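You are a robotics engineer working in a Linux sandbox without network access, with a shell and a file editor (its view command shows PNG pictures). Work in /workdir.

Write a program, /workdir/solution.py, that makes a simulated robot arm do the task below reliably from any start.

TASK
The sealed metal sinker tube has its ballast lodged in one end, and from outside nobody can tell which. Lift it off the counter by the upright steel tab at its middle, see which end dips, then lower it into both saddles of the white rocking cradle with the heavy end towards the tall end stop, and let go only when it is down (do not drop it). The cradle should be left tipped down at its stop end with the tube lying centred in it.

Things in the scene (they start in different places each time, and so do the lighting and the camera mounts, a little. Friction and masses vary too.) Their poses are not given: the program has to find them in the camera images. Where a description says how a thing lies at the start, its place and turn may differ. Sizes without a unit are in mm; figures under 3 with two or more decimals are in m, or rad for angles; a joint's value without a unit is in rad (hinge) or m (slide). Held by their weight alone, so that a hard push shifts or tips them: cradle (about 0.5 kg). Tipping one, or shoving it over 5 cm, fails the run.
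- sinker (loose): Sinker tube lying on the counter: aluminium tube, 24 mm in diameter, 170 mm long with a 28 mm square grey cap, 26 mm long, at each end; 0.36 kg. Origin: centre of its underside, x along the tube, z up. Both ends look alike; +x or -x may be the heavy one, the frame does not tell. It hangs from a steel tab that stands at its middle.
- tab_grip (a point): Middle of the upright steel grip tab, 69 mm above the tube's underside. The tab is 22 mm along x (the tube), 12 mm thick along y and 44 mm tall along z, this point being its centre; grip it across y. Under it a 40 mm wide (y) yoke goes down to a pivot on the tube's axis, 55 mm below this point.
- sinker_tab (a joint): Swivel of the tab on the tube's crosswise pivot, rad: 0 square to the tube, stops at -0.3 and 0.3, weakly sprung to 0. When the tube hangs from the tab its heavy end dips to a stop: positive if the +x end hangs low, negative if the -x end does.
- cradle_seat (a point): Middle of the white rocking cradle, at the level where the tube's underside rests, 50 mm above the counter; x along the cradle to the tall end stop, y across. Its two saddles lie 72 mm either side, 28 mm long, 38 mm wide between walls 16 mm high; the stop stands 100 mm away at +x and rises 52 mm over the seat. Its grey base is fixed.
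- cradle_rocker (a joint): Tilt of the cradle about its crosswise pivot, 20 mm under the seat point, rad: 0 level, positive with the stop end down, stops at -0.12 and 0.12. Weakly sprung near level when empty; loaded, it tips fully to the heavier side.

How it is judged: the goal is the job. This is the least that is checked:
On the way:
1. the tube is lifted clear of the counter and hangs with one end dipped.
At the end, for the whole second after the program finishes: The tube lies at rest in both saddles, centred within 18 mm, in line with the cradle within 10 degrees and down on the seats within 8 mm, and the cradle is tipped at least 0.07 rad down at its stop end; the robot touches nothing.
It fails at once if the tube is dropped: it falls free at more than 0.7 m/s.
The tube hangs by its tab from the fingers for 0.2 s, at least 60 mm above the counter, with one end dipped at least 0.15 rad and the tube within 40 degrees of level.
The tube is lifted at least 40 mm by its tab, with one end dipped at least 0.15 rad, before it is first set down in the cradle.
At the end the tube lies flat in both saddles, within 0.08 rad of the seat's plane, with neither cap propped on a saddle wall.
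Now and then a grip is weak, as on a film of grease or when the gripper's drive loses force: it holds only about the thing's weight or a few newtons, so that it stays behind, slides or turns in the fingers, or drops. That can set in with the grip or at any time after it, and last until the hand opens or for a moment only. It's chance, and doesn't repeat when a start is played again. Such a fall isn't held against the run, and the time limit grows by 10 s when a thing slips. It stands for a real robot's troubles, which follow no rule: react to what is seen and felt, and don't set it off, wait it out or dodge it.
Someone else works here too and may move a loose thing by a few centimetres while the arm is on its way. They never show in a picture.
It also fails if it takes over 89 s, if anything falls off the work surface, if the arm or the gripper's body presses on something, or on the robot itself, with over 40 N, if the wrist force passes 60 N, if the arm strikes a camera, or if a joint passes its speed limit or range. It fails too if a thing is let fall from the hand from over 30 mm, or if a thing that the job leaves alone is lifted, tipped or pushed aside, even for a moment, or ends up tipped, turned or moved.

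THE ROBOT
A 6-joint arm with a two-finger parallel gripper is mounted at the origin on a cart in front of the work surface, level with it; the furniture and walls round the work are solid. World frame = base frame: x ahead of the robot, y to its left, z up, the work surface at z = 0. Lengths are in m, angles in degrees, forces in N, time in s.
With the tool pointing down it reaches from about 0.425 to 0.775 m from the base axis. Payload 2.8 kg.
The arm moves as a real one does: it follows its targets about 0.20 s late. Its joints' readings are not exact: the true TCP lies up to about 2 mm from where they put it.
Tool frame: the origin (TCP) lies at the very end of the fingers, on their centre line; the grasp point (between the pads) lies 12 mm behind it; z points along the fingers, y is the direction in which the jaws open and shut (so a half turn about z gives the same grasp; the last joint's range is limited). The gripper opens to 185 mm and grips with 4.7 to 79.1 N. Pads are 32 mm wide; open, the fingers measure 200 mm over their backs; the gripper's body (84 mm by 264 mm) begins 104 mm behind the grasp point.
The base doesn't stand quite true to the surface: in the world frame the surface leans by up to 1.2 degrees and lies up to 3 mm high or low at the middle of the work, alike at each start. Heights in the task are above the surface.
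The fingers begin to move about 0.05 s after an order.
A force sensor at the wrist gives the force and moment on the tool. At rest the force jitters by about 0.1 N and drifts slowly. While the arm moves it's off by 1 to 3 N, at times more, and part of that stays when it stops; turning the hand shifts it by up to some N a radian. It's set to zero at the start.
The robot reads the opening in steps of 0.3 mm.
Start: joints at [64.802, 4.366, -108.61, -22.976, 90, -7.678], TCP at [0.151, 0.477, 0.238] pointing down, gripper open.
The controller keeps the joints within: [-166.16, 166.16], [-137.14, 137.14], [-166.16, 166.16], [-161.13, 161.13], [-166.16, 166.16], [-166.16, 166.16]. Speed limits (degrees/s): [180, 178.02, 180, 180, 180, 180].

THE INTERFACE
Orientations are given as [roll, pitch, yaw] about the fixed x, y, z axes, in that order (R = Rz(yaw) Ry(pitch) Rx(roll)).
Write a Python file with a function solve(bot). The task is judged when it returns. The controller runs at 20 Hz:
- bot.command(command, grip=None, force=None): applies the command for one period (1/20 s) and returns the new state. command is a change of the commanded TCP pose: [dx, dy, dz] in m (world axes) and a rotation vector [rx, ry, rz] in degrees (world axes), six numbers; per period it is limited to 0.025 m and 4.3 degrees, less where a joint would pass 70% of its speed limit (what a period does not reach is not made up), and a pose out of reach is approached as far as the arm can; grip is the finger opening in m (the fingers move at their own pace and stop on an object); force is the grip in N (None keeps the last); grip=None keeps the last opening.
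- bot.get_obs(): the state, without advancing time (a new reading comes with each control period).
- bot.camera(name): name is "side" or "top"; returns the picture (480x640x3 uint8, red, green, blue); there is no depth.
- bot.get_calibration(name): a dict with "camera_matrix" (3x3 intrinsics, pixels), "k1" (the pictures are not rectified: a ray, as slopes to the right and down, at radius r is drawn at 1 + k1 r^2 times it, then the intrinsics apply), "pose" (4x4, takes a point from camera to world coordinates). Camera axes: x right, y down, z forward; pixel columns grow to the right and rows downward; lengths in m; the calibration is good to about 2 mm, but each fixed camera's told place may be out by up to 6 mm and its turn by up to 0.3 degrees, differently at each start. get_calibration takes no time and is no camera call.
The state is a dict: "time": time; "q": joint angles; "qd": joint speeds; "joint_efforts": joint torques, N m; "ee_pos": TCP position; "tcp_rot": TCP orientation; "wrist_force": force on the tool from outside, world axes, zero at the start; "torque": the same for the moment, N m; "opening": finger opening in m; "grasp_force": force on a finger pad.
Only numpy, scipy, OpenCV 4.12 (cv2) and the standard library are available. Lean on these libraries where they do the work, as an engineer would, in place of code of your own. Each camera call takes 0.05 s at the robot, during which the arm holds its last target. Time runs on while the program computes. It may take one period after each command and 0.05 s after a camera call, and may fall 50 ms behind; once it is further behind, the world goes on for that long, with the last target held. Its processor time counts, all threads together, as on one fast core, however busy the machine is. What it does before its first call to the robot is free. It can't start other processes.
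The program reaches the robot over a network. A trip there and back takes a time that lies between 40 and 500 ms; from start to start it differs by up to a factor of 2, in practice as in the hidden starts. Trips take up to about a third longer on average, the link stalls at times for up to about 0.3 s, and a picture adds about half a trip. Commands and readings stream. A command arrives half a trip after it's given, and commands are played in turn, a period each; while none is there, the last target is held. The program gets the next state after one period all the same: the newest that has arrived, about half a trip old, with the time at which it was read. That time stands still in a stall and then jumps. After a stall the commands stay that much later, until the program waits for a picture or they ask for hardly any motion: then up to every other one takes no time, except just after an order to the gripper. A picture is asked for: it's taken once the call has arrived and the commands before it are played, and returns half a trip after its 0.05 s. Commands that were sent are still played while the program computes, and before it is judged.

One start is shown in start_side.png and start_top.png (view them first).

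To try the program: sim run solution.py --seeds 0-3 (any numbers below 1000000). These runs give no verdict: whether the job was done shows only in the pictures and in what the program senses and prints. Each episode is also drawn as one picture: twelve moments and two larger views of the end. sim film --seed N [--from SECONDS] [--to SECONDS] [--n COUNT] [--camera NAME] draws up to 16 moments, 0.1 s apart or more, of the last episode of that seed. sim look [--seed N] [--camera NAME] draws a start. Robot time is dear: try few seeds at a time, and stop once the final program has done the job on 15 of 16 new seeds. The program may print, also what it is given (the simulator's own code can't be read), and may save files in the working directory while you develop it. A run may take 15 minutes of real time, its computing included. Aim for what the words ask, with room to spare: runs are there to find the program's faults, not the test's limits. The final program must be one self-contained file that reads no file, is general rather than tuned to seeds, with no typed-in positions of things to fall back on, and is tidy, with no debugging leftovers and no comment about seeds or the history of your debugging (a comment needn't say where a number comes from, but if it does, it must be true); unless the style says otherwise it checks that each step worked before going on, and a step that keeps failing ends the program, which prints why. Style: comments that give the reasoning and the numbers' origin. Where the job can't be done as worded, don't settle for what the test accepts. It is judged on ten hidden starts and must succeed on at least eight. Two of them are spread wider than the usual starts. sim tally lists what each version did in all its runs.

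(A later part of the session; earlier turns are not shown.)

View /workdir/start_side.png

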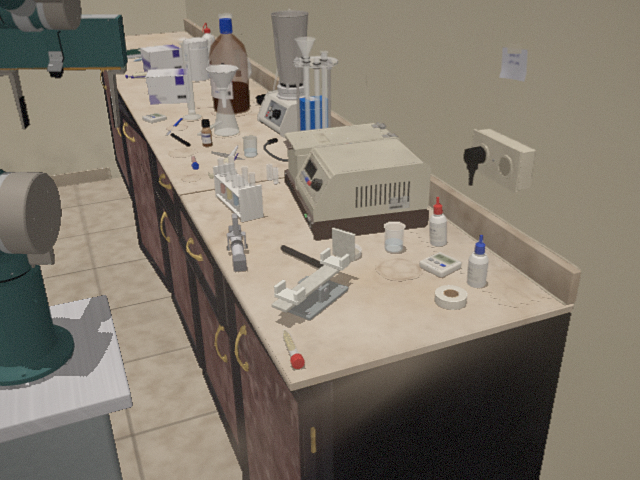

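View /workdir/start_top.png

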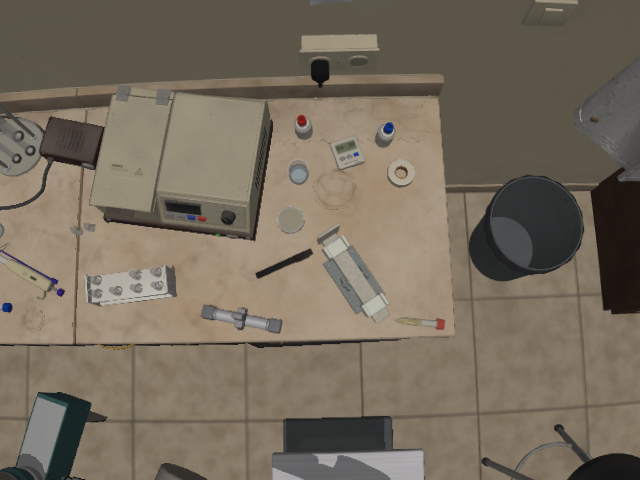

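```bash
cd /workdir; cat > solution.py <<'E'
"""Put the sinker tube into the rocking cradle, heavy end towards the stop.

Both things are found by fitting the edges of their 3-D shapes to the pictures. The cameras' told
poses can be a centimetre out at the counter while a cap has only 5 mm of play in a saddle, so the
held tube serves as a calibration target that ties both cameras to the hand (see Survey).

The program works in rounds: stand aside, look, and do what the scene calls for. Whatever goes wrong
in a round (a slip, a drop, a bad landing) ends it, and the next starts from what is then seen.

Units are metres and radians. A thing's pose is [x, y, z, roll, pitch, yaw, hinge angle].
"""
import itertools

import cv2
import numpy as np
from scipy.optimize import least_squares
from scipy.spatial.transform import Rotation

MM = 1e-3
PERIOD = 0.05
UP = np.array([0.0, 0.0, 1.0])

# From the task.
WEIGHT = 0.36 * 9.81
SWIVEL_STOP = 0.3
ROCKER_STOP = 0.12
TUBE_AXIS = 14 * MM           # the tube's pivot above its underside
ROCKER_AXIS = 30 * MM         # the cradle's pivot above the counter
SEATED = 20 * MM + TUBE_AXIS  # from the cradle's pivot to that of a seated tube
TIME_LIMIT = 89.0
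WRIST_RANGE = np.radians(166.16 - 2)   # the last joint's, less a margin
REACH = (0.40, 0.79)          # a little more than "about 0.425 to 0.775 m"

# The tab runs from 33 to 77 mm above the tube's pivot. Fingertips at 41 mm hold most of it and
# still miss the yoke if the height is several millimetres out.
GRIP_HEIGHT = 41 * MM
GRIP_FORCE = 50.0             # pad friction must also bear the ballast's moment, about 0.1 N m
OPEN = 60 * MM                # passes the 40 mm yoke, yet keeps the fingers off the neighbours
# The dipped cap hangs 80 mm under the fingertips, so at this height it is 125 mm up: over the
# cradle's stop (102 mm) and the rack and bottles (up to 110 mm, triangulated from the pictures).
CARRY_HEIGHT = 0.205
# Only the instrument at the back is taller. A tube turned at this radius sweeps short of it, and is
# still well inside the counter's front edge.
TURN_RADIUS = 0.52

# Share of a model's edges found in the pictures. In trial pictures a true fit scored over 0.5 and
# the best false one under 0.4.
FOUND = 0.44


class Setback(Exception):
    """A step did not work; the hand is empty and another round may put it right."""


class GiveUp(Exception):
    """The job cannot be done from here."""


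def rot(vector):
    return cv2.Rodrigues(np.asarray(vector, float))[0]


def rpy(roll, pitch, yaw):
    return rot([0, 0, yaw]) @ rot([0, pitch, 0]) @ rot([roll, 0, 0])


def unit(v):
    return v / np.linalg.norm(v, axis=-1, keepdims=True)


def wrap(angle):
    return (angle + np.pi) % (2 * np.pi) - np.pi


def heading(yaw):
    return np.array([np.cos(yaw), np.sin(yaw), 0.0])


# ---------------------------------------------------------------------------------------- shapes

class Model:
    """Boxes (x0, x1, y0, y1, z0, z1 in mm), some hinged about the y axis, cut into edge pieces.

    rod = (radius, half length, stations) adds the outline of a hinged cylinder along x.
    """
    PIECE = 9 * MM   # some four pixels: long enough to average out noise and jaggedness

    def __init__(self, fixed, hinged, rod=None):
        boxes = np.array(fixed + hinged, float) * MM
        self.lo, self.hi, self.rod = boxes[:, 0::2], boxes[:, 1::2], rod
        self.box_hinged = np.arange(len(boxes)) >= len(fixed)
        rows, axes = [], np.eye(3)
        for lo, hi, is_hinged in zip(self.lo, self.hi, self.box_hinged):
            own = self.box_hinged == is_hinged
            for i, sj, sk in itertools.product(range(3), (-1, 1), (-1, 1)):
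                length = hi[i] - lo[i]
                if length < self.PIECE:
                    continue
                n1, n2 = sj * axes[(i + 1) % 3], sk * axes[(i + 2) % 3]
                count = int(np.ceil(length / self.PIECE))
                for s in (np.arange(count) + 0.5) / count - 0.5:
                    mid = (lo + hi) / 2 + (hi - lo) * (s * axes[i] + (n1 + n2) / 2)
                    # Where another box covers one of the two faces there is only a seam.
                    faces = mid + 0.2 * MM * np.array([n1 - n2, n2 - n1])[:, None]
                    if not ((faces > self.lo[own]) & (faces < self.hi[own])).all(2).any():
                        rows.append((is_hinged, mid, axes[i] * length / count, n1, n2))
        self.hinged, self.mid, self.along, self.n1, self.n2 = map(np.array, zip(*rows))

    @staticmethod
    def swing(points, hinged, angle):
        return np.where(hinged[:, None], points @ rot([0, angle, 0]).T, points)

    def place(self, points, hinged, pose):
        return self.swing(points, hinged, pose[6]) @ rpy(*pose[3:6]).T + pose[:3]

    def visible(self, pose, eye):
        """The pieces that the thing itself does not hide: hinged or not, middle, run."""
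        eye = (eye - pose[:3]) @ rpy(*pose[3:6])
        hinge = rot([0, pose[6], 0])
        sight = unit(np.where(self.hinged[:, None], eye @ hinge, eye) - self.mid)
        front = np.maximum((sight * self.n1).sum(1), (sight * self.n2).sum(1)) > 0.03
        hinged, mid, along = self.hinged[front], self.mid[front], self.along[front]
        probe = mid + 0.3 * MM * (self.n1 + self.n2)[front]
        if self.rod:
            radius, half_length, stations = self.rod
            side = unit(np.cross([1, 0, 0], eye @ hinge)) * radius
            rim = MM * np.array([[x, 0, 0] + s * side for x in stations for s in (-1, 1)])
            mid, probe = np.vstack([mid, rim]), np.vstack([probe, rim])
            along = np.vstack([along, np.tile([self.PIECE, 0, 0], (len(rim), 1))])
            hinged = np.r_[hinged, np.ones(len(rim), bool)]
        probe = self.swing(probe, hinged, pose[6])
        hidden = np.zeros(len(mid), bool)
        for own, frame in ((~self.box_hinged, np.eye(3)), (self.box_hinged, hinge)):
            start, ray = (probe @ frame)[:, None], ((eye - probe) @ frame)[:, None] + 1e-12
            a, b = (self.lo[own] - start) / ray, (self.hi[own] - start) / ray
            enter, leave = np.minimum(a, b).max(2), np.maximum(a, b).min(2)
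            hidden |= ((enter < leave) & (leave > 0)).any(1)
        if self.rod:
            start, ray = probe @ hinge, (eye - probe) @ hinge
            s = -(start * ray)[:, 1:].sum(1) / (ray[:, 1:] ** 2).sum(1)
            x, y, z = (start + np.maximum(s, 0)[:, None] * ray).T / MM
            hidden |= (np.hypot(y, z) < radius - 0.5) & (abs(x) < half_length)
        return hinged[~hidden], mid[~hidden], along[~hidden]

    def outline(self, pose, camera):
        """The visible pieces, with their middles and runs in pixels."""
        hinged, mid, along = self.visible(pose, camera.position)
        a, b = (camera.project(self.place(mid + s * along, hinged, pose)) for s in (-0.5, 0.5))
        long = np.linalg.norm(b - a, axis=1) > 1.2
        return hinged[long], mid[long], ((a + b) / 2)[long], (b - a)[long]


def mirrored(x0, x1, y0, y1, z0, z1, over):
    xs = [(x0, x1)] + [(-x1, -x0)] * ("x" in over)
    ys = [(y0, y1)] + [(-y1, -y0)] * ("y" in over)
    return [(*x, *y, z0, z1) for x in xs for y in ys]


# Each model's origin is its pivot. Sizes are the task's; those it leaves out (the yoke's plates, the
# cradle's base and beam, the thickness of saddles and stop) were fitted to pictures of 16 starts.
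YOKE = [(-7.5, 7.5, -20, 20, 30, 33)] + mirrored(-7.5, 7.5, 17, 20, -6, 30, "y")
CAPS = mirrored(59, 85, -14, 14, -14, 14, "x")
ROD = (12, 85, (-52, -43, -34, -25, -16, 16, 25, 34, 43, 52))
TUBE = Model(YOKE + [(-11, 11, -6, 6, 33, 77)], CAPS, ROD)
HELD_TUBE = Model(YOKE, CAPS, ROD)   # the fingers cover the tab
CRADLE = Model([(-65, 65, -38.5, 38.5, -30, -22)],
               [(-105, 105, -16.5, 16.5, 6, 12), (100, 105.5, -25, 25, 14, 72)]
               + mirrored(58, 86, -25, 25, 12, 20, "x") + mirrored(58, 86, 19, 25, 20, 36, "xy"))


# ---------------------------------------------------------------------------------------- vision

STEP = 0.5         # pixels between samples across an edge
CLEAR_EDGE = 5.0   # grey levels per pixel at which an edge counts half


class Camera:
    def __init__(self, calibration):
        matrix, pose = np.asarray(calibration["camera_matrix"]), np.asarray(calibration["pose"])
        self.focal, self.centre, self.k1 = np.diag(matrix)[:2], matrix[:2, 2], calibration["k1"]
        self.turn, self.position = pose[:3, :3], pose[:3, 3]

    def project(self, points, error=None):
        """Pixels of world points; error is a shift and a turn to add to the told pose."""
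        turn, position = self.turn, self.position
        if error is not None:
            turn, position = rot(error[3:]) @ turn, position + error[:3]
        p = (points - position) @ turn
        u = p[..., :2] / p[..., 2:]
        return u * (1 + self.k1 * (u * u).sum(-1, keepdims=True)) * self.focal + self.centre

    def slide(self, point, pixel):
        """The point moved level until it is seen at the pixel."""
        level = least_squares(lambda xy: self.project(np.r_[xy, point[2]]) - pixel, point[:2])
        return np.r_[level.x, point[2]]


class View:
    def __init__(self, camera, picture):
        self.camera = camera
        # The square root makes edges in shadow count about as much as those in the light.
        self.image = cv2.GaussianBlur(np.sqrt(picture.astype(np.float32) * 255), (0, 0), 0.6)

    def sample(self, pixels):
        return cv2.remap(self.image, pixels.astype(np.float32), None, cv2.INTER_LINEAR,
                         borderMode=cv2.BORDER_REPLICATE)

    def cross_sections(self, centre, along, reach):
        """Across each piece: normal, offsets, colour slope, and 0..1 strength at its peaks."""
        normal = unit(along) @ np.array([[0, 1], [-1, 0]])
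        offsets = np.arange(-reach - STEP, reach + 1.5 * STEP, STEP)
        lines = offsets[:, None] * normal[:, None]
        colour = np.mean([self.sample((centre + s * along)[:, None] + lines)
                          for s in (-0.375, -0.125, 0.125, 0.375)], axis=0)
        slope = np.sqrt(((colour[:, 2:] - colour[:, :-2]) ** 2).mean(2)) / (2 * STEP)
        peak = np.zeros(slope.shape, bool)
        peak[:, 1:-1] = (slope[:, 1:-1] >= slope[:, :-2]) & (slope[:, 1:-1] > slope[:, 2:])
        return normal, offsets[1:-1], slope, peak * slope ** 2 / (slope ** 2 + CLEAR_EDGE ** 2)

    def best_shift(self, model, pose, reach):
        """The shift, up to reach pixels each way, that lays most of the outline on edges."""
        _, _, centre, along = model.outline(pose, self.camera)
        normal, offsets, _, strength = self.cross_sections(centre, along, np.ceil(1.5 * reach))
        strength = cv2.GaussianBlur(strength, (7, 1), 1.3)
        shifts = np.mgrid[-reach:reach + 1, -reach:reach + 1].reshape(2, -1).T
        index = np.rint((shifts @ normal.T - offsets[0]) / STEP).astype(int)
        return shifts[strength[np.arange(len(normal)), index].sum(1).argmax()]


class Matches:
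    """Each visible piece paired with a picture edge within about spread pixels of it."""

    def __init__(self, view, model, pose, shift, spread):
        self.camera, self.model = view.camera, model
        self.hinged, self.mid, centre, along = model.outline(pose, view.camera)
        self.normal, offsets, slope, strength = view.cross_sections(centre + shift, along, 4)
        pick = (strength * np.exp(-0.5 * (offsets / spread) ** 2)).argmax(1)
        rows, pick = np.arange(len(pick)), pick.clip(1, len(offsets) - 2)
        left, top, right = (slope[rows, pick + i] for i in (-1, 0, 1))
        vertex = 0.5 * (left - right) / np.minimum(left - 2 * top + right, -1e-6)
        offset = offsets[pick] + STEP * vertex.clip(-0.5, 0.5)
        self.target = centre + shift + offset[:, None] * self.normal
        self.weight = strength[rows, pick] * np.exp(-0.5 * (offset / spread) ** 2)
        self.score = np.mean(strength[rows, pick] * np.exp(-0.5 * (offset / 0.6) ** 2))

    def residual(self, pose, shift):
        pixel = self.camera.project(self.model.place(self.mid, self.hinged, pose)) + shift
        return ((pixel - self.target) * self.normal).sum(1) * np.sqrt(self.weight)


class Fit:
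    """A guessed pose, good to sigma, refined on the edges in one or more views.

    Each view may also shift by about slack pixels, which takes up its camera's calibration error.
    Results: pose, score (0..1), and pixels, where each view really shows the thing's origin.
    """

    def __init__(self, views, model, guess, sigma, reach, slack=2.5):
        prior = np.r_[guess, np.zeros(2 * len(views))]
        scale = np.r_[sigma, np.full(2 * len(views), slack)]
        x = np.r_[guess, np.ravel([v.best_shift(model, guess, reach) for v in views])]

        def residual(x):
            return np.concatenate([m.residual(x[:7], s)
                                   for m, s in zip(matches, x[7:].reshape(-1, 2))])

        # One Gauss-Newton step per pairing, the pairing getting stricter each time.
        for spread in (2, 1.5, 1, 0.8, 0.7, 0.7):
            matches = [Matches(v, model, x[:7], s, spread)
                       for v, s in zip(views, x[7:].reshape(-1, 2))]
            r = residual(x)
            jac = np.array([(residual(x + 1e-3 * d) - r) * 1e3 for d in np.diag(scale)]).T
            x = x - scale * np.linalg.solve(jac.T @ jac + np.eye(len(x)),
                                            jac.T @ r + (x - prior) / scale)
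        self.pose = x[:7]
        self.score = np.mean([m.score for m in matches])
        self.pixels = [v.camera.project(x[:3]) + s for v, s in zip(views, x[7:].reshape(-1, 2))]


def best_fit(views, model, guesses, sigma, reach, slack=2.5):
    return max((Fit(views, model, g, sigma, reach, slack) for g in guesses), key=lambda f: f.score)


def search(views, model, poses, middle, half, keep):
    """Slide the model, in each of the poses, over a rectangle of counter; return the best few.

    The pictures are redrawn on a level plane through the thing, where its outline hardly changes
    from place to place, and are scored by how well their edges' directions agree with it.
    """
    cell, bins, pad, tile = 2.5 * MM, 12, 100, 125
    size = (2 * np.ceil(np.asarray(half) / cell)).astype(int)
    corner = np.asarray(middle) - size / 2 * cell
    height = model.place(model.mid, model.hinged, poses[0])[:, 2].mean()
    ix, iy = np.mgrid[-pad:size[0] + pad, -pad:size[1] + pad]
    plane = np.dstack([corner[0] + ix * cell, corner[1] + iy * cell, np.full(ix.shape, height)])
    cuts = [np.linspace(0, n, -(-n // tile) + 1).astype(int) for n in size]
    tiles = list(itertools.product(*[zip(c, c[1:]) for c in cuts]))
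    scores = np.zeros((len(poses), *size), np.float32)
    for view in views:
        eye = view.camera.position
        flat = view.sample(view.camera.project(plane))
        gx, gy = cv2.Sobel(flat, -1, 0, 1) / 8, cv2.Sobel(flat, -1, 1, 0) / 8
        xx, yy, xy = (gx * gx).mean(2), (gy * gy).mean(2), (gx * gy).mean(2)
        channels = []
        for angle in np.arange(bins) * np.pi / bins:
            # +1 on an edge that runs this way, -1 on one across it. Taking off the local mean
            # keeps striped patches from matching everything that lies along them.
            agree = (yy - xx) * np.cos(2 * angle) - 2 * xy * np.sin(2 * angle)
            agree = (agree / (xx + yy + CLEAR_EDGE ** 2)).astype(np.float32)
            channels.append(cv2.GaussianBlur(agree, (0, 0), 0.7) - cv2.GaussianBlur(agree, (0, 0), 8))
        for pose, total in zip(poses, scores):
            hinged, mid, along = model.visible(np.r_[middle, pose[2:]], eye)
            ends = np.array([model.place(mid + s * along, hinged, np.r_[0, 0, pose[2:]])
                             for s in (-0.5, 0.5)])
            score = np.zeros(size, np.float32)
            for (x0, x1), (y0, y1) in tiles:
                spot = np.r_[corner + np.array([x0 + x1, y0 + y1]) / 2 * cell, 0]
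                ray = ends + spot - eye
                a, b = (eye + ray * (height - eye[2]) / ray[..., 2:] - spot)[..., :2] / cell
                long = np.hypot(*(b - a).T) > 1.5
                a, b = a[long], b[long]
                cells = np.rint((a + b) / 2).astype(int).clip(-pad, pad) + pad
                ways = np.rint(np.arctan2(*(b - a).T[::-1]) * bins / np.pi).astype(int) % bins
                patch = np.zeros((x1 - x0, y1 - y0), np.float32)
                for (i, j), way in zip(cells.tolist(), ways.tolist()):
                    patch += channels[way][x0 + i:x1 + i, y0 + j:y1 + j]
                score[x0:x1, y0:y1] = patch / len(ways)
            # Spread by three cells each way, as the two cameras disagree by up to twice that.
            total += cv2.GaussianBlur(cv2.dilate(score, np.ones((7, 7))), (0, 0), 1.5)
    best, which = scores.max(0), scores.argmax(0)
    peaks = np.argwhere(best == cv2.dilate(best, np.ones((15, 15))))
    peaks = peaks[np.argsort(-best[tuple(peaks.T)])[:keep]]
    return [np.r_[corner + p * cell, poses[which[tuple(p)]][2:]] for p in peaks]


# The part of the counter that the arm reaches, as middle and half size.
WORK_AREA = (np.array([0.58, 0.0]), np.array([0.21, 0.45]))
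# How far a guess may be out: for a thing standing on the counter (which leans by up to 0.02 rad),
# and for a tube that has fallen or lies in the cradle.
STANDING = np.array([10 * MM, 10 * MM, 6 * MM, 0.015, 0.015, 0.1, 0.03])
ANYHOW = np.array([10 * MM, 10 * MM, 10 * MM, 0.2, 0.1, 0.1, 0.1])


def turned(z, span, roll=0.0, pitch=0.0):
    """Poses at every 6 degrees of yaw: the ends of either thing are then within two cells."""
    return [np.array([0, 0, z, roll, pitch, yaw, 0]) for yaw in np.radians(np.arange(0, span, 6))]


def find_cradle(views, last):
    if last is not None:
        guesses = [np.r_[last.pose[:6], tilt] for tilt in (-ROCKER_STOP, 0, ROCKER_STOP)]
        fit = best_fit(views, CRADLE, guesses, STANDING, 8)
        if fit.score > FOUND:
            return fit
    guesses = search(views, CRADLE, turned(ROCKER_AXIS, 360), *WORK_AREA, keep=2)
    # Only the stop tells the ends apart, which is too fine for the search.
    guesses += [g + [0, 0, 0, 0, 0, np.pi, 0] for g in guesses]
    return best_fit(views, CRADLE, guesses, STANDING, 8)


def seated_pose(cradle, tilt):
    """Pose of a tube centred in the cradle when that is tipped by tilt."""
    centre = cradle[:3] + rpy(*cradle[3:6]) @ rot([0, tilt, 0]) @ (SEATED * UP)
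    return np.r_[centre, cradle[3], cradle[4] + tilt, cradle[5], 0]


def find_tube(views, cradle):
    """Try the likeliest ways for the tube to lie first, and stop at a clear fit."""
    def ways():
        if abs(cradle[6]) > ROCKER_STOP / 2:   # only a load tips the cradle
            yield [seated_pose(cradle, cradle[6])], STANDING
        yield search(views, TUBE, turned(TUBE_AXIS, 180), *WORK_AREA, keep=3), STANDING
        # On its side it rests on the 40 mm yoke.
        yield search(views, TUBE, turned(20 * MM, 360, np.pi / 2), *WORK_AREA, keep=3), ANYHOW

    fits = []
    for guesses, sigma in ways():
        fits.append(best_fit(views, TUBE, guesses, sigma, 8))
        if fits[-1].score > FOUND + 0.05:
            break
    return max(fits, key=lambda f: f.score)


def follow(side, model, pose, pixel):
    """Find a standing thing again in the side view alone, as the arm hides it from above.

    pixel is where that view last showed it. A thing that has been moved is still on the counter,
    so one view gives the displacement, and the calibration error drops out of the difference.
    Returns the displacement, the yaw and the new pixel.
    """
    camera = side.camera
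    before = np.r_[camera.slide(pose[:3], pixel), pose[3:]]
    sigma = STANDING * [1, 1, 0.01, 0.1, 0.1, 1, 1]
    fit = Fit([side], model, before, sigma, 2, slack=0.01)
    if fit.score < FOUND or np.linalg.norm(fit.pixels[0] - pixel) > 1.2:
        poses = [before + [0, 0, 0, 0, 0, turn, 0] for turn in np.radians(np.arange(-48, 49, 6))]
        guesses = search([side], model, poses, before[:2], (0.09, 0.09), keep=3)
        fit = best_fit([side], model, guesses + [before], sigma, 5, slack=0.01)
    if fit.score < FOUND - 0.08:   # one view, and the arm's shadow on it
        return None
    if np.linalg.norm(fit.pixels[0] - pixel) <= 1.2 and abs(wrap(fit.pose[5] - pose[5])) < 0.03:
        return np.zeros(3), pose[5], pixel
    return camera.slide(pose[:3], fit.pixels[0]) - before[:3], fit.pose[5], fit.pixels[0]


class Survey:
    """One least-squares estimate of the camera errors, the cradle and the tube's place in the hand.

    The side camera sees the held tube, which the jaws centre, so it is tied to the hand. The top
    camera cannot, but it saw the tube lying where it was then gripped, which ties it in as well.
    The two together fix the cradle. Unknowns: 6 errors per camera, the cradle's pivot, the lying
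    tube's pivot, and for each sighting in the hand the pivot's offset along, across and up.
    """
    # Standard deviations: half of the 6 mm and 0.3 degrees that the task allows, and a fit's scatter.
    CAMERA_SIGMA = np.tile(np.repeat([3 * MM, np.radians(0.15)], 3), 2)
    PIXEL_SIGMA = 0.3
    HAND_SIGMA = 0.7 * MM   # the joints' readings are out by differing amounts from pose to pose

    def __init__(self, cameras, cradle, tube):
        self.cameras, self.lying_pixels = cameras, np.array([cradle.pixels, tube.pixels])
        self.x = np.r_[np.zeros(12), cradle.pose[:3], tube.pose[:3]]
        self.moved = np.zeros(3)   # how far the tube was moved between being seen and being gripped
        self.sightings = []

    @property
    def cradle(self):
        return self.x[12:15]

    @property
    def offset(self):
        return self.x[-3:] if self.sightings else -GRIP_HEIGHT * UP

    def pivot(self, tcp, yaw):
        return tcp + rpy(0, 0, yaw) @ self.offset

    def expected_pixel(self, tcp, yaw):
        return self.cameras[1].project(self.pivot(tcp, yaw), self.x[6:12])

    def add(self, tcp, yaw, pixel, slipped=False):
        """Take in a side view of the held tube; the first is the one before it leaves the counter."""
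        self.x = np.r_[self.x, self.offset]
        self.sightings.append((tcp, rpy(0, 0, yaw), pixel, slipped))
        self.x = least_squares(self.residual, self.x, x_scale=MM, method="lm").x

    def residual(self, x):
        errors, lying, offsets = x[:12].reshape(2, 6), x[12:18].reshape(2, 3), x[18:].reshape(-1, 3)
        out = [x[:12] / self.CAMERA_SIGMA]
        for i, camera in enumerate(self.cameras):
            miss = camera.project(lying, errors[i]) - self.lying_pixels[:, i]
            out.append(miss.ravel() / self.PIXEL_SIGMA)
        for k, (tcp, frame, pixel, slipped) in enumerate(self.sightings):
            pivot = tcp + frame @ offsets[k]
            out.append((self.cameras[1].project(pivot, errors[1]) - pixel) / self.PIXEL_SIGMA)
            out.append([offsets[k, 1] / self.HAND_SIGMA])
            if k == 0:
                # Closing the jaws pushes the tube across, but hardly along or up.
                pushed = (pivot - lying[1] - self.moved) @ frame
                sigma = np.array([1, 10, 0.5]) * MM + 0.02 * np.linalg.norm(self.moved)
                out.append(pushed / sigma)
            else:
                out.append((offsets[k] - offsets[k - 1]) / (20 * MM if slipped else self.HAND_SIGMA))
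        return np.concatenate(out)


# ------------------------------------------------------------------------------------------- arm

class Arm:
    """Moves the downward-pointing hand. A hand pose is [x, y, z, yaw], the yaw not wrapped."""
    TURN_SPEED = np.radians(78)   # the controller allows 86 degrees a second
    RAMP = 0.4                    # seconds to reach full speed: gentle on the grip

    def __init__(self, bot):
        self.bot, self.state = bot, bot.get_obs()
        base, wrist = np.radians(np.asarray(self.state["q"])[[0, 5]])
        self.target = np.r_[self.tcp, base - wrist]   # with the tool down, yaw = joint 1 - joint 6
        self.home = self.target.copy()
        # The arm's plane passes the base axis at this distance.
        self.shoulder = self.tcp @ heading(base + np.pi / 2)
        self.holding = False

    @property
    def tcp(self):
        return np.array(self.state["ee_pos"])

    @property
    def yaw(self):
        return self.target[3] + wrap(np.radians(self.state["tcp_rot"][2]) - self.target[3])

    def base_angle(self, point):
        return np.arctan2(point[1], point[0]) - np.arcsin(self.shoulder / np.hypot(*point[:2]))

    def wrist_angle(self, point, yaw):
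        """How far from its middle the last joint must turn for this yaw at this point."""
        return wrap(yaw - self.base_angle(point))

    def pose(self, point, yaw):
        """The hand pose whose yaw is unwrapped to lie in the last joint's range."""
        return np.r_[point, self.base_angle(point) + self.wrist_angle(point, yaw)]

    def step(self, target=None, **gripper):
        change = np.zeros(4) if target is None else target - self.target
        self.target = self.target + change
        self.state = self.bot.command([*change[:3], 0, 0, np.degrees(change[3])], **gripper)
        if self.holding and self.state["opening"] < 6 * MM:
            raise Setback("the tube slipped out of the fingers")

    def move(self, goal, speed, max_push=None):
        """Go in an arc about the base, on which the last joint turns evenly and so stays in range."""
        def polar(p):
            return np.array([np.hypot(p[0], p[1]), np.arctan2(p[1], p[0]), p[2], p[3]])

        start = polar(self.target)
        change = polar(goal) - start
        length = np.linalg.norm(change[:3] * [1, start[0] + change[0] / 2, 1])
        turn = max(abs(change[3]), abs(change[3] - change[1]))
        cruise = max(length / speed, turn / self.TURN_SPEED, PERIOD)
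        rates = np.convolve(np.ones(int(np.ceil(cruise / PERIOD))), np.ones(round(self.RAMP / PERIOD)))
        unloaded = self.state["wrist_force"][2]
        for share in np.cumsum(rates) / rates.sum():
            radius, azimuth, z, yaw = start + share * change
            self.step(np.array([radius * np.cos(azimuth), radius * np.sin(azimuth), z, yaw]))
            if max_push and self.state["wrist_force"][2] - unloaded > max_push:
                raise Setback("the hand ran into something")

    def move_to_height(self, z, speed, max_push=None):
        self.move(np.r_[self.target[:2], z, self.target[3]], speed, max_push)

    def settle(self):
        """Wait until the readings show the arm at rest on its target.

        Periods cannot be counted instead: the link's delay varies, and it skips idle commands.
        """
        since = self.state["time"]
        mark, marked = self.tcp, since
        while self.state["time"] < since + 3:
            self.step()
            now = self.state["time"]
            if np.linalg.norm(self.tcp - mark) > 0.3 * MM:
                mark, marked = self.tcp, now
            if (now - marked > 0.12 and now - since > 0.6 and abs(self.yaw - self.target[3]) < 0.005
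                    and np.linalg.norm(self.tcp - self.target[:3]) < 3 * MM):
                break
        # From here on, moves are reckoned from where the arm really is.
        self.target = np.r_[self.tcp, self.yaw]

    def wrench(self):
        """Force and moment at the wrist, averaged over a few readings."""
        readings = []
        for _ in range(4):
            self.step()
            readings.append(np.r_[self.state["wrist_force"], self.state["torque"]])
        return np.mean(readings, axis=0)

    def fingers(self, opening):
        """Open or close, and wait until the fingers are there or have stopped on something."""
        self.holding = False
        since = self.state["time"]
        self.step(grip=opening, force=GRIP_FORCE)
        mark, marked = self.state["opening"], since + 0.9   # allow for the link's delay
        while abs(self.state["opening"] - opening) > 2 * MM and self.state["time"] < marked + 0.2:
            self.step()
            if abs(self.state["opening"] - mark) > 0.5 * MM:
                mark, marked = self.state["opening"], self.state["time"]

    def lower_until_borne(self, expected, hanging):
        """Lower the tube until what is under it bears more than its weight; tell if it does.

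        expected is the likely height of the hand then, hanging the vertical force before contact.
        The arm gives about 1 mm per 7 N (measured), so the push is bounded, whatever the delay, by
        keeping the target within a few millimetres of the last reading.
        """
        since = self.state["time"]
        while self.tcp[2] > expected - 12 * MM and self.state["time"] < since + 12:
            if self.state["wrist_force"][2] - hanging > WEIGHT + 2.5:
                self.step(np.r_[self.target[:2], self.tcp[2] - 0.7 * MM, self.target[3]])
                for _ in range(10):
                    self.step()
                if self.wrench()[2] - hanging > 0.8 * WEIGHT:
                    return True
            lead = np.clip(self.tcp[2] - expected + 1.5 * MM, 2 * MM, 4.5 * MM)
            z = np.clip(self.tcp[2] - lead, self.target[2] - 0.6 * MM, self.target[2])
            self.step(np.r_[self.target[:2], z, self.target[3]])
        return False


# ------------------------------------------------------------------------------------------- job

class Job:
    def __init__(self, bot):
        self.bot, self.arm = bot, Arm(bot)
        self.cameras = {name: Camera(bot.get_calibration(name)) for name in ("top", "side")}
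        self.cradle = self.tube = self.survey = None
        self.heavy_yaw = None   # which way the heavy end pointed when the tube was last put down
        self.heavy = 1          # +1 if the held tube's heavy end is on the hand's +x side, else -1
        self.tab_turn = 0.0     # how far the tab has turned in the fingers

    def view(self, name):
        return View(self.cameras[name], self.bot.camera(name))

    def run(self):
        reason = None
        for _ in range(6):
            try:
                self.look()
                if self.is_done():
                    print("Done: the tube lies in the cradle, which is tipped down at its stop.")
                    return
                self.pick_up()
                self.carry_and_seat()
                reason = "the tube did not end up seated"
            except Setback as setback:
                reason = setback
                print(f"At {self.arm.state['time']:.0f} s: {reason}.")
            self.let_go()
            if self.arm.state["time"] > TIME_LIMIT - 7 and not isinstance(reason, Setback):
                print("The tube is down in the cradle; there is no time left for a last look.")
                return
            self.arm.move(self.arm.home, 0.45)
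            self.arm.settle()
        raise GiveUp(f"six rounds were not enough; in the last, {reason}")

    def let_go(self):
        self.arm.fingers(OPEN)
        self.arm.move_to_height(CARRY_HEIGHT, 0.25)

    def look(self):
        """Find both things, with the arm standing aside where it started."""
        views = [self.view(name) for name in self.cameras]
        cradle = find_cradle(views, self.cradle)
        if cradle.score < FOUND:
            raise Setback("the cradle cannot be found")
        self.cradle, self.tube = cradle, find_tube(views, cradle.pose)
        if self.tube.score < FOUND - 0.04:
            raise Setback("the tube cannot be found")
        self.survey = Survey(list(self.cameras.values()), self.cradle, self.tube)

    def is_done(self):
        cradle, tube = self.cradle.pose, self.tube.pose
        seat = seated_pose(cradle, ROCKER_STOP)
        frame = rpy(*seat[3:6])
        miss = abs((tube[:3] - seat[:3]) @ frame)
        axis = rpy(*tube[3:6]) @ rot([0, tube[6], 0])[:, 0] @ frame
        return (cradle[6] > 0.08 and (miss < np.array([15, 7, 5]) * MM).all()
                and np.hypot(axis[1], axis[2]) < 0.08 and abs(wrap(tube[3] - seat[3])) < 0.15)

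    # -- picking up

    def can_seat(self, heavy):
        """Whether the last joint reaches the cradle with the heavy end on this side of the hand."""
        yaw = self.cradle.pose[5] + (0 if heavy > 0 else np.pi)
        return abs(self.arm.wrist_angle(self.cradle.pose[:3], yaw)) < WRIST_RANGE

    def grasp_pose(self, tube):
        """The hand pose on the tab, turned the better of the two ways round."""
        point = tube[:3] + rpy(*tube[3:6]) @ (GRIP_HEIGHT * UP)
        if not REACH[0] < np.hypot(*point[:2]) < REACH[1]:
            raise GiveUp("the tube lies out of reach")

        def cost(yaw):
            wrist = abs(self.arm.wrist_angle(point, yaw))
            known = self.heavy_yaw is not None
            useless = known and not self.can_seat(np.cos(yaw - self.heavy_yaw))
            return wrist > WRIST_RANGE, useless, wrist

        return self.arm.pose(point, min(tube[5], tube[5] + np.pi, key=cost))

    def approach(self):
        """Stop with the fingertips 25 mm over the tab, and follow it if it has been moved."""
        tube, pixel = self.tube.pose.copy(), self.tube.pixels[1]
        self.arm.step(grip=OPEN)
        for _ in range(3):
            grasp = self.grasp_pose(tube)
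            if np.linalg.norm(grasp - self.arm.target) > 0.15:
                self.arm.move_to_height(max(self.arm.target[2], CARRY_HEIGHT), 0.3)
                self.arm.move(np.r_[grasp[:2], CARRY_HEIGHT, grasp[3]], 0.4)
            self.arm.move(grasp + [0, 0, 61 * MM, 0], 0.2)
            self.arm.settle()
            seen = follow(self.view("side"), TUBE, tube, pixel)
            if seen is None:
                raise Setback("the tube is no longer where it was")
            moved, yaw, pixel = seen
            still = np.linalg.norm(moved) < 5 * MM and abs(wrap(yaw - tube[5])) < 0.1
            tube[:3], tube[5] = tube[:3] + moved, yaw
            self.survey.moved += moved
            if still:
                return self.grasp_pose(tube)
        raise Setback("the tube does not stay in one place")

    def see_held(self, dips, turns=(0.0,), reach=5):
        """Fit the held tube in a new side view, for each dip; dips and turns are about the hand's y."""
        side, arm = self.view("side"), self.arm
        pivot = self.survey.pivot(arm.tcp, arm.yaw)
        sigma = [0.1 * MM, 0.1 * MM, 0.1 * MM, 0.005, 0.03, 0.01, 0.05]
        return side, [best_fit([side], HELD_TUBE,
                               [np.r_[pivot, 0, turn * np.sign(dip), arm.yaw, dip] for turn in turns],
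                               sigma, reach, slack=20) for dip in dips]

    def note_held(self, fit):
        """Add a sighting of the held tube to the survey; tell whether it has slipped."""
        arm = self.arm
        strayed = np.linalg.norm(fit.pixels[0] - self.survey.expected_pixel(arm.tcp, arm.yaw))
        slipped = bool(self.survey.sightings) and strayed > 3
        self.survey.add(arm.tcp, arm.yaw, fit.pixels[0], slipped)
        return slipped

    def pick_up(self):
        """Grip the tab, lift the tube until it hangs, and find its heavy end."""
        arm = self.arm
        if abs(wrap(self.tube.pose[3])) > 0.7:
            raise GiveUp("the tube lies on its side")
        arm.move(self.approach(), 0.06, max_push=10)
        arm.settle()
        empty = arm.wrench()
        arm.fingers(0.0)
        if abs(arm.state["opening"] - 12 * MM) > 2.5 * MM:
            raise Setback("the fingers did not close on the tab")
        arm.holding = True
        self.picked_at = arm.target.copy()
        self.note_held(self.see_held([0.0], reach=9)[1][0])

        arm.move_to_height(arm.target[2] + 30 * MM, 0.06)
        arm.move_to_height(arm.target[2] + 80 * MM, 0.15)
        arm.settle()
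        _, fits = self.see_held([SWIVEL_STOP, -SWIVEL_STOP], (0, 0.15, 0.3, 0.45), 20)
        load = arm.wrench() - empty
        self.hanging = empty[2] + load[2]
        # The dip is both seen and felt. The right fit typically scores 0.2 more than the wrong one,
        # and the ballast's moment is about 0.09 N m; each counts as a vote of that size.
        moment = load[3:] @ heading(arm.yaw + np.pi / 2)
        vote = (fits[0].score - fits[1].score) / 0.2 + moment / 0.09
        self.heavy = 1 if vote > 0 else -1
        fit = fits[0] if vote > 0 else fits[1]
        if self.note_held(fit):
            self.put_back("the tab slipped in the fingers")
        if abs(vote) < 0.5 or self.heavy * (fit.pose[4] + fit.pose[6]) < 0.15:
            self.put_back("it is not clear which end dips")
        if not self.can_seat(self.heavy):
            self.put_back("the last joint cannot turn the tube round in this grip")

    def put_back(self, why):
        """Set the tube down where it lay, in a way that allows the other grip, and end the round."""
        arm = self.arm
        spot = self.picked_at.copy()
        if not self.can_seat(self.heavy):
            # The other grip is half a turn away, and so out of range if this one is near the
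            # middle of the joint's range: turn the tube by the little that is missing.
            wrist = arm.wrist_angle(spot, spot[3])
            spot[3] += np.copysign(max(np.pi - WRIST_RANGE + 0.03 - abs(wrist), 0), wrist)
        arm.move(np.r_[spot[:2], arm.target[2], spot[3]], 0.2)
        # If the tab has slid down, the tube arrives that much earlier.
        slid = max(self.survey.x[20] - self.survey.offset[2], 0)
        arm.move_to_height(spot[2] + slid + 35 * MM, 0.12)
        arm.move_to_height(spot[2] + slid + 8 * MM, 0.04)
        arm.settle()
        if not arm.lower_until_borne(spot[2] + slid, self.hanging):
            raise GiveUp("the counter cannot be felt under the tube")
        self.heavy_yaw = spot[3] + (0 if self.heavy > 0 else np.pi)
        raise Setback(why + "; it has been set down for a new grip")

    # -- setting down

    def carry_and_seat(self):
        arm, survey = self.arm, self.survey
        cradle, pixel, moved = self.cradle.pose.copy(), self.cradle.pixels[1], np.zeros(3)
        flip = 0 if self.heavy > 0 else np.pi

        def seat():
            return seated_pose(np.r_[survey.cradle + moved, cradle[3:]], ROCKER_STOP)[:3]

        def hand_at(pivot):
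            return arm.pose(pivot - rpy(0, 0, cradle[5] + flip) @ survey.offset, cradle[5] + flip)

        if not REACH[0] < np.hypot(*cradle[:2]) < REACH[1]:
            self.put_back("the cradle stands out of reach")
        # Turn the tube half way to the cradle, where a fall would be on to open counter.
        goal = hand_at(seat())
        between = TURN_RADIUS * unit(unit(arm.target[:2]) + unit(goal[:2]))
        arm.move_to_height(CARRY_HEIGHT, 0.15)
        for end in (arm.target, goal):
            wrist = end[3] - arm.base_angle(end)
            arm.move(np.r_[between, CARRY_HEIGHT, arm.base_angle(between) + wrist], 0.2)
        arm.move(np.r_[goal[:2], CARRY_HEIGHT, goal[3]], 0.2)

        # A landing on a saddle wall means an error of over 5 mm, to one side or the other.
        for aside in np.array([0, 6, -6]) * MM:
            arm.settle()
            side, (fit,) = self.see_held([self.heavy * SWIVEL_STOP], (0, 0.15, 0.3, 0.45), 20)
            self.note_held(fit)
            seen = follow(side, CRADLE, cradle, pixel)
            if seen is None:
                self.put_back("the cradle is no longer where it was")
            shift, cradle[5], pixel = seen
            moved = moved + shift
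            cradle[:3] += shift
            goal = hand_at(seat() + aside * heading(cradle[5] + np.pi / 2))
            arm.move(np.r_[goal[:2], arm.target[2], goal[3]], 0.1)
            self.hanging = arm.wrench()[2]
            # The dipped cap touches some 27 mm before the end, and then tube and cradle both give.
            # Nothing can be rigid until both caps are at the walls' height, 16 mm before the end.
            arm.move(goal + [0, 0, 40 * MM, 0], 0.1)
            arm.move(goal + [0, 0, 17 * MM, 0], 0.035)
            borne = arm.lower_until_borne(goal[2], self.hanging)
            self.note_held(self.see_held([self.heavy * ROCKER_STOP], reach=12)[1][0])
            if borne and survey.pivot(arm.tcp, arm.yaw)[2] - seat()[2] < 5 * MM:
                self.heavy_yaw = cradle[5]
                return
            print("The tube is not down in both saddles; trying again.")
            arm.move_to_height(goal[2] + 65 * MM, 0.08)
        arm.move_to_height(CARRY_HEIGHT, 0.15)
        self.put_back("the tube does not go down into the saddles")


def solve(bot):
    cv2.setNumThreads(1)   # processor time counts over all threads
    try:
        Job(bot).run()
    except GiveUp as reason:
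        print(f"Stopped: {reason}.")
E
cat > dbg_tail.py <<'E'

# ---- development instrumentation (not part of solution.py)
import pickle as _pk
np.set_printoptions(precision=3,suppress=True,linewidth=200)
_L={'log':[],'pics':[],'fits':[]}
class _Bot:
    def __init__(s,b): s.b=b; s.job=None
    def command(s,c,**k):
        k=_inject(s,k)
        o=s.b.command(c,**k); _L['log'].append((s.job.arm.target.copy(),o)); return o
    def camera(s,n):
        p=s.b.camera(n); _L['pics'].append((n,p,s.b.get_obs())); return p
    def __getattr__(s,n): return getattr(s.b,n)
def _inject(s,k): return k
def _wrapm(cls,name,fmt):
    f=getattr(cls,name)
    def g(self,*a,**k):
        r=f(self,*a,**k); print('%5.1f %s'%(_L['job'].arm.state['time'],name),fmt(self,r,*a)); return r
    setattr(cls,name,g)
def _look(s,r):
    seat=seated_pose(s.cradle.pose,ROCKER_STOP)
    m=(s.tube.pose[:3]-seat[:3])@rpy(*seat[3:6])*1e3
    return 'cradle %s %.2f tube %s %.2f'%(s.cradle.pose,s.cradle.score,s.tube.pose,s.tube.score)+(' MISS %s'%m.round(1) if abs(m).max()<40 else '')
_wrapm(Job,'look',_look)
_wrapm(Job,'see_held',lambda s,r,*a:' | '.join('%.2f turn %.2f sw %.2f stray %s'%(f.score,f.pose[4],f.pose[6],(f.pixels[0]-s.survey.expected_pixel(s.arm.tcp,s.arm.yaw)).round(1)) for f in r[1]))
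_wrapm(Survey,'add',lambda s,r,*a:'off %s cradle %s chi2 %.1f'%((s.offset*1e3).round(1),(s.cradle*1e3).round(1),(s.residual(s.x)**2).sum()))
_wrapm(Arm,'lower_until_borne',lambda s,r,e,h,*a:'%s dz %.1f F %.1f'%(r,(s.tcp[2]-e)*1e3,s.state['wrist_force'][2]-h))
_f0=follow
def follow(*a):
    r=_f0(*a); print('      follow',None if r is None else ((r[0]*1e3).round(1),round(r[1]-a[2][5],3))); return r
def solve(bot):
    cv2.setNumThreads(1)
    b=_Bot(bot); _L['cal']={c:bot.get_calibration(c) for c in('top','side')}
    tag='%06d'%int(_L['cal']['top']['pose'][0,3]*1e6); print('tag',tag)
    try:
        b.job=_L['job']=Job(b); b.job.run()
    except GiveUp as e: print('Stopped',e)
    finally:
        del _L['job']
        for i,(n,p,o) in enumerate(_L['pics']): pass
        _pk.dump(_L,open('/workdir/data/run%s.pkl'%tag,'wb'))
E
cat solution.py dbg_tail.py > dbg.py; sim run dbg.py --seeds 0-3
```

```text
seed 0: stopped at 89.00 s: out of time (89.0 s, 3.61 s of it while the program computed)
  peaks (forces smoothed over 0.04 s; joint_speed as a share of its limit): {'wrist_N': 13.33, 'joint_speed': 0.31}
  printed:
    tag 292513
      0.0 look cradle [ 0.61  -0.122  0.03  -0.    -0.01   6.188 -0.024] 0.69 tube [ 0.477  0.199  0.012 -0.006 -0.002  1.27  -0.004] 0.59
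          follow (array([0., 0., 0.]), np.float64(0.0))
     11.0 see_held 0.52 turn 0.01 sw 0.03 stray [-1.3  1.7]
     11.0 add off [  2.2  -0.  -44.7] cradle [ 610.3 -123.9   28.9] chi2 2.4
     14.5 see_held 0.45 turn 0.30 sw 0.30 stray [-0.1  2.5] | 0.54 turn -0.43 sw -0.26 stray [-0.8 -8.8]
     15.3 add off [ 10.3   0.2 -28. ] cradle [ 610.6 -124.    28.9] chi2 3.5
     21.0 lower_until_borne True dz -0.3 F 12.2
    At 21 s: the tab slipped in the fingers; it has been set down for a new grip.
     25.6 look cradle [ 0.61  -0.122  0.031 -0.    -0.013  6.188 -0.021] 0.69 tube [ 0.478  0.2    0.011 -0.008 -0.004  1.267 -0.002] 0.57
          follow (array([0., 0., 0.]), np.float64(0.0))
     36.7 see_held 0.39 turn 0.01 sw 0.03 stray [-1.2  9.5]
     36.7 add off [  5.7  -0.  -52.9] cradle [ 609.8 -125.7   30.2] chi2 287.8
     40.0 see_held 0.54 turn -0.00 sw 0.29 stray [ 0.2 -6.1] | 0.41 turn -0.30 sw -0.30 stray [ 0.8 -3.2]
     40.8 add off [  2.1   0.2 -41.2] cradle [ 609.4 -125.6   30.5] chi2 288.5
     46.8 lower_until_borne True dz -0.4 F 16.1
    At 47 s: the tab slipped in the fingers; it has been set down for a new grip.
     52.5 look cradle [ 0.61  -0.122  0.031  0.    -0.014  6.188 -0.021] 0.69 tube [ 0.48   0.201  0.01  -0.002 -0.002  1.268 -0.003] 0.57
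          follow (array([0., 0., 0.]), np.float64(0.0))
     63.4 see_held 0.37 turn 0.02 sw 0.04 stray [-1.2  8.8]
     63.4 add off [  5.2  -0.  -52. ] cradle [ 610.  -125.3   30.1] chi2 248.7
     67.0 see_held 0.53 turn 0.44 sw 0.25 stray [ -0.7 -14.1] | 0.45 turn -0.45 sw -0.30 stray [  0.2 -10.2]
     67.8 add off [ -5.7   0.  -24.6] cradle [ 609.9 -125.4   30.3] chi2 250.9
     73.3 lower_until_borne True dz -0.3 F 13.5
    At 73 s: the tab slipped in the fingers; it has been set down for a new grip.
     79.2 look cradle [ 0.61  -0.122  0.031 -0.    -0.014  6.188 -0.02 ] 0.69 tube [ 0.481  0.201  0.011 -0.001 -0.004  1.266 -0.004] 0.59
          follow (array([0., 0., 0.]), np.float64(0.0))
seed 1: ran (40.38 s, 2.25 s of it while the program computed)
  peaks (forces smoothed over 0.04 s; joint_speed as a share of its limit): {'wrist_N': 14.43, 'joint_speed': 0.43}
  printed:
    tag 292362
      0.0 look cradle [ 0.631 -0.112  0.03   0.001 -0.006  0.059 -0.028] 0.66 tube [ 0.486  0.186  0.01   0.005  0.002  1.23  -0.   ] 0.53
          follow (array([0., 0., 0.]), np.float64(0.0))
     10.5 see_held 0.51 turn 0.00 sw -0.01 stray [1.6 1.8]
     10.5 add off [  3.5   0.1 -48.9] cradle [ 635.  -110.    22.7] chi2 2.5
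     14.3 see_held 0.50 turn -0.01 sw 0.28 stray [ 0.4 -0.8] | 0.60 turn -0.01 sw -0.31 stray [ 0.4 -0.9]
     15.2 add off [  1.3  -0.1 -44.5] cradle [ 633.4 -111.4   26.1] chi2 5.1
     22.6 see_held 0.54 turn -0.00 sw -0.31 stray [ 1.3 -1.9]
     22.6 add off [ -1.9  -0.3 -41.1] cradle [ 632.1 -113.7   28.4] chi2 7.1
          follow (array([0., 0., 0.]), np.float64(0.0))
     30.0 lower_until_borne True dz 1.7 F 16.2
     30.0 see_held 0.47 turn 0.01 sw -0.12 stray [0.2 0.3]
     30.0 add off [ -1.8   0.  -40.8] cradle [ 632.1 -113.4   28.9] chi2 7.5
     36.9 look cradle [ 0.631 -0.111  0.028  0.003 -0.009  0.059  0.112] 0.57 tube [ 0.641 -0.108  0.057 -0.003  0.097  0.064  0.015] 0.48 MISS [ 6.2  2.2 -3.9]
    Done: the tube lies in the cradle, which is tipped down at its stop.
seed 2: ran (36.38 s, 1.41 s of it while the program computed)
  peaks (forces smoothed over 0.04 s; joint_speed as a share of its limit): {'wrist_N': 7.33, 'joint_speed': 0.43}; upsets: ['sinker was moved 19 mm at 4.7 s']
  printed:
    tag 278162
      0.0 look cradle [ 0.551 -0.102  0.033 -0.006 -0.01   6.013 -0.031] 0.69 tube [ 0.538  0.163  0.014 -0.015  0.012  1.672  0.009] 0.55
          follow (array([17. , -8.1,  0. ]), np.float64(-0.008))
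          follow (array([0., 0., 0.]), np.float64(0.0))
     11.8 see_held 0.48 turn 0.01 sw 0.02 stray [ 0.8 -1. ]
     11.8 add off [ -4.6  -0.1 -35.4] cradle [ 549.2 -102.9   36.7] chi2 1.0
     14.9 see_held 0.53 turn 0.00 sw 0.32 stray [-0.5 -0.6] | 0.33 turn -0.14 sw -0.29 stray [ 1.8 -1.6]
     15.8 add off [ -4.4   0.1 -34.4] cradle [ 549.6 -103.    37.2] chi2 2.6
     20.9 see_held 0.51 turn 0.02 sw 0.30 stray [-2.4 -0.1]
     20.9 add off [ -7.3  -0.  -34.8] cradle [ 549.9 -105.4   37.4] chi2 3.4
          follow (array([0., 0., 0.]), np.float64(0.0))
     28.0 lower_until_borne True dz -0.1 F 10.7
     28.0 see_held 0.47 turn 0.00 sw 0.10 stray [ 0.3 -0.1]
     28.0 add off [ -7.    0.  -34.8] cradle [ 549.8 -105.4   37.2] chi2 3.7
     33.7 look cradle [ 0.552 -0.1    0.032 -0.003 -0.012  6.014  0.111] 0.57 tube [ 0.558 -0.099  0.064 -0.013  0.083  6.019  0.017] 0.50 MISS [ 2.2  2.1 -1.9]
    Done: the tube lies in the cradle, which is tipped down at its stop.
seed 3: ran (36.93 s, 2.17 s of it while the program computed)
  peaks (forces smoothed over 0.04 s; joint_speed as a share of its limit): {'wrist_N': 7.53, 'joint_speed': 0.24}; upsets: ['sinker was moved 25 mm at 3.8 s']
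  printed:
    tag 293494
      0.0 look cradle [ 0.622 -0.117  0.03  -0.001 -0.006  0.284 -0.025] 0.67 tube [ 0.471  0.236  0.01  -0.001 -0.004  0.835  0.008] 0.57
          follow (array([-12.9,  19. ,   0. ]), np.float64(0.02))
          follow (array([0., 0., 0.]), np.float64(0.0))
     11.8 see_held 0.41 turn 0.00 sw 0.00 stray [2.  1.1]
     11.8 add off [  3.5  -0.1 -45. ] cradle [ 620.6 -117.7   29.9] chi2 1.9
     15.3 see_held 0.51 turn -0.01 sw 0.31 stray [-0.2 -0.6] | 0.30 turn -0.44 sw -0.31 stray [-11.1  17.8]
     16.1 add off [  1.8   0.1 -41.8] cradle [ 619.4 -118.6   32.1] chi2 3.3
     21.1 see_held 0.50 turn -0.00 sw 0.30 stray [ 0.4 -1.2]
     21.1 add off [  1.7   0.1 -37.5] cradle [ 618.8 -118.    34.5] chi2 5.5
          follow (array([0., 0., 0.]), np.float64(0.0))
     28.0 lower_until_borne True dz -0.1 F 10.5
     28.0 see_held 0.44 turn 0.00 sw 0.11 stray [-0.1  0.3]
     28.0 add off [  1.2   0.  -37.3] cradle [ 618.5 -118.1   35. ] chi2 5.7
     33.6 look cradle [ 0.623 -0.117  0.031 -0.    -0.004  0.283  0.11 ] 0.55 tube [ 0.628 -0.118  0.062 -0.01   0.102  0.289  0.011] 0.48 MISS [ 1.4 -3.1 -2.8]
    Done: the tube lies in the cradle, which is tipped down at its stop.
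seed 0 drawn, picture: /workdir/pics/film_34_0.png
seed 1 drawn, picture: /workdir/pics/film_34_1.png
seed 2 drawn, picture: /workdir/pics/film_34_2.png
seed 3 drawn, picture: /workdir/pics/film_34_3.png
4 run
```

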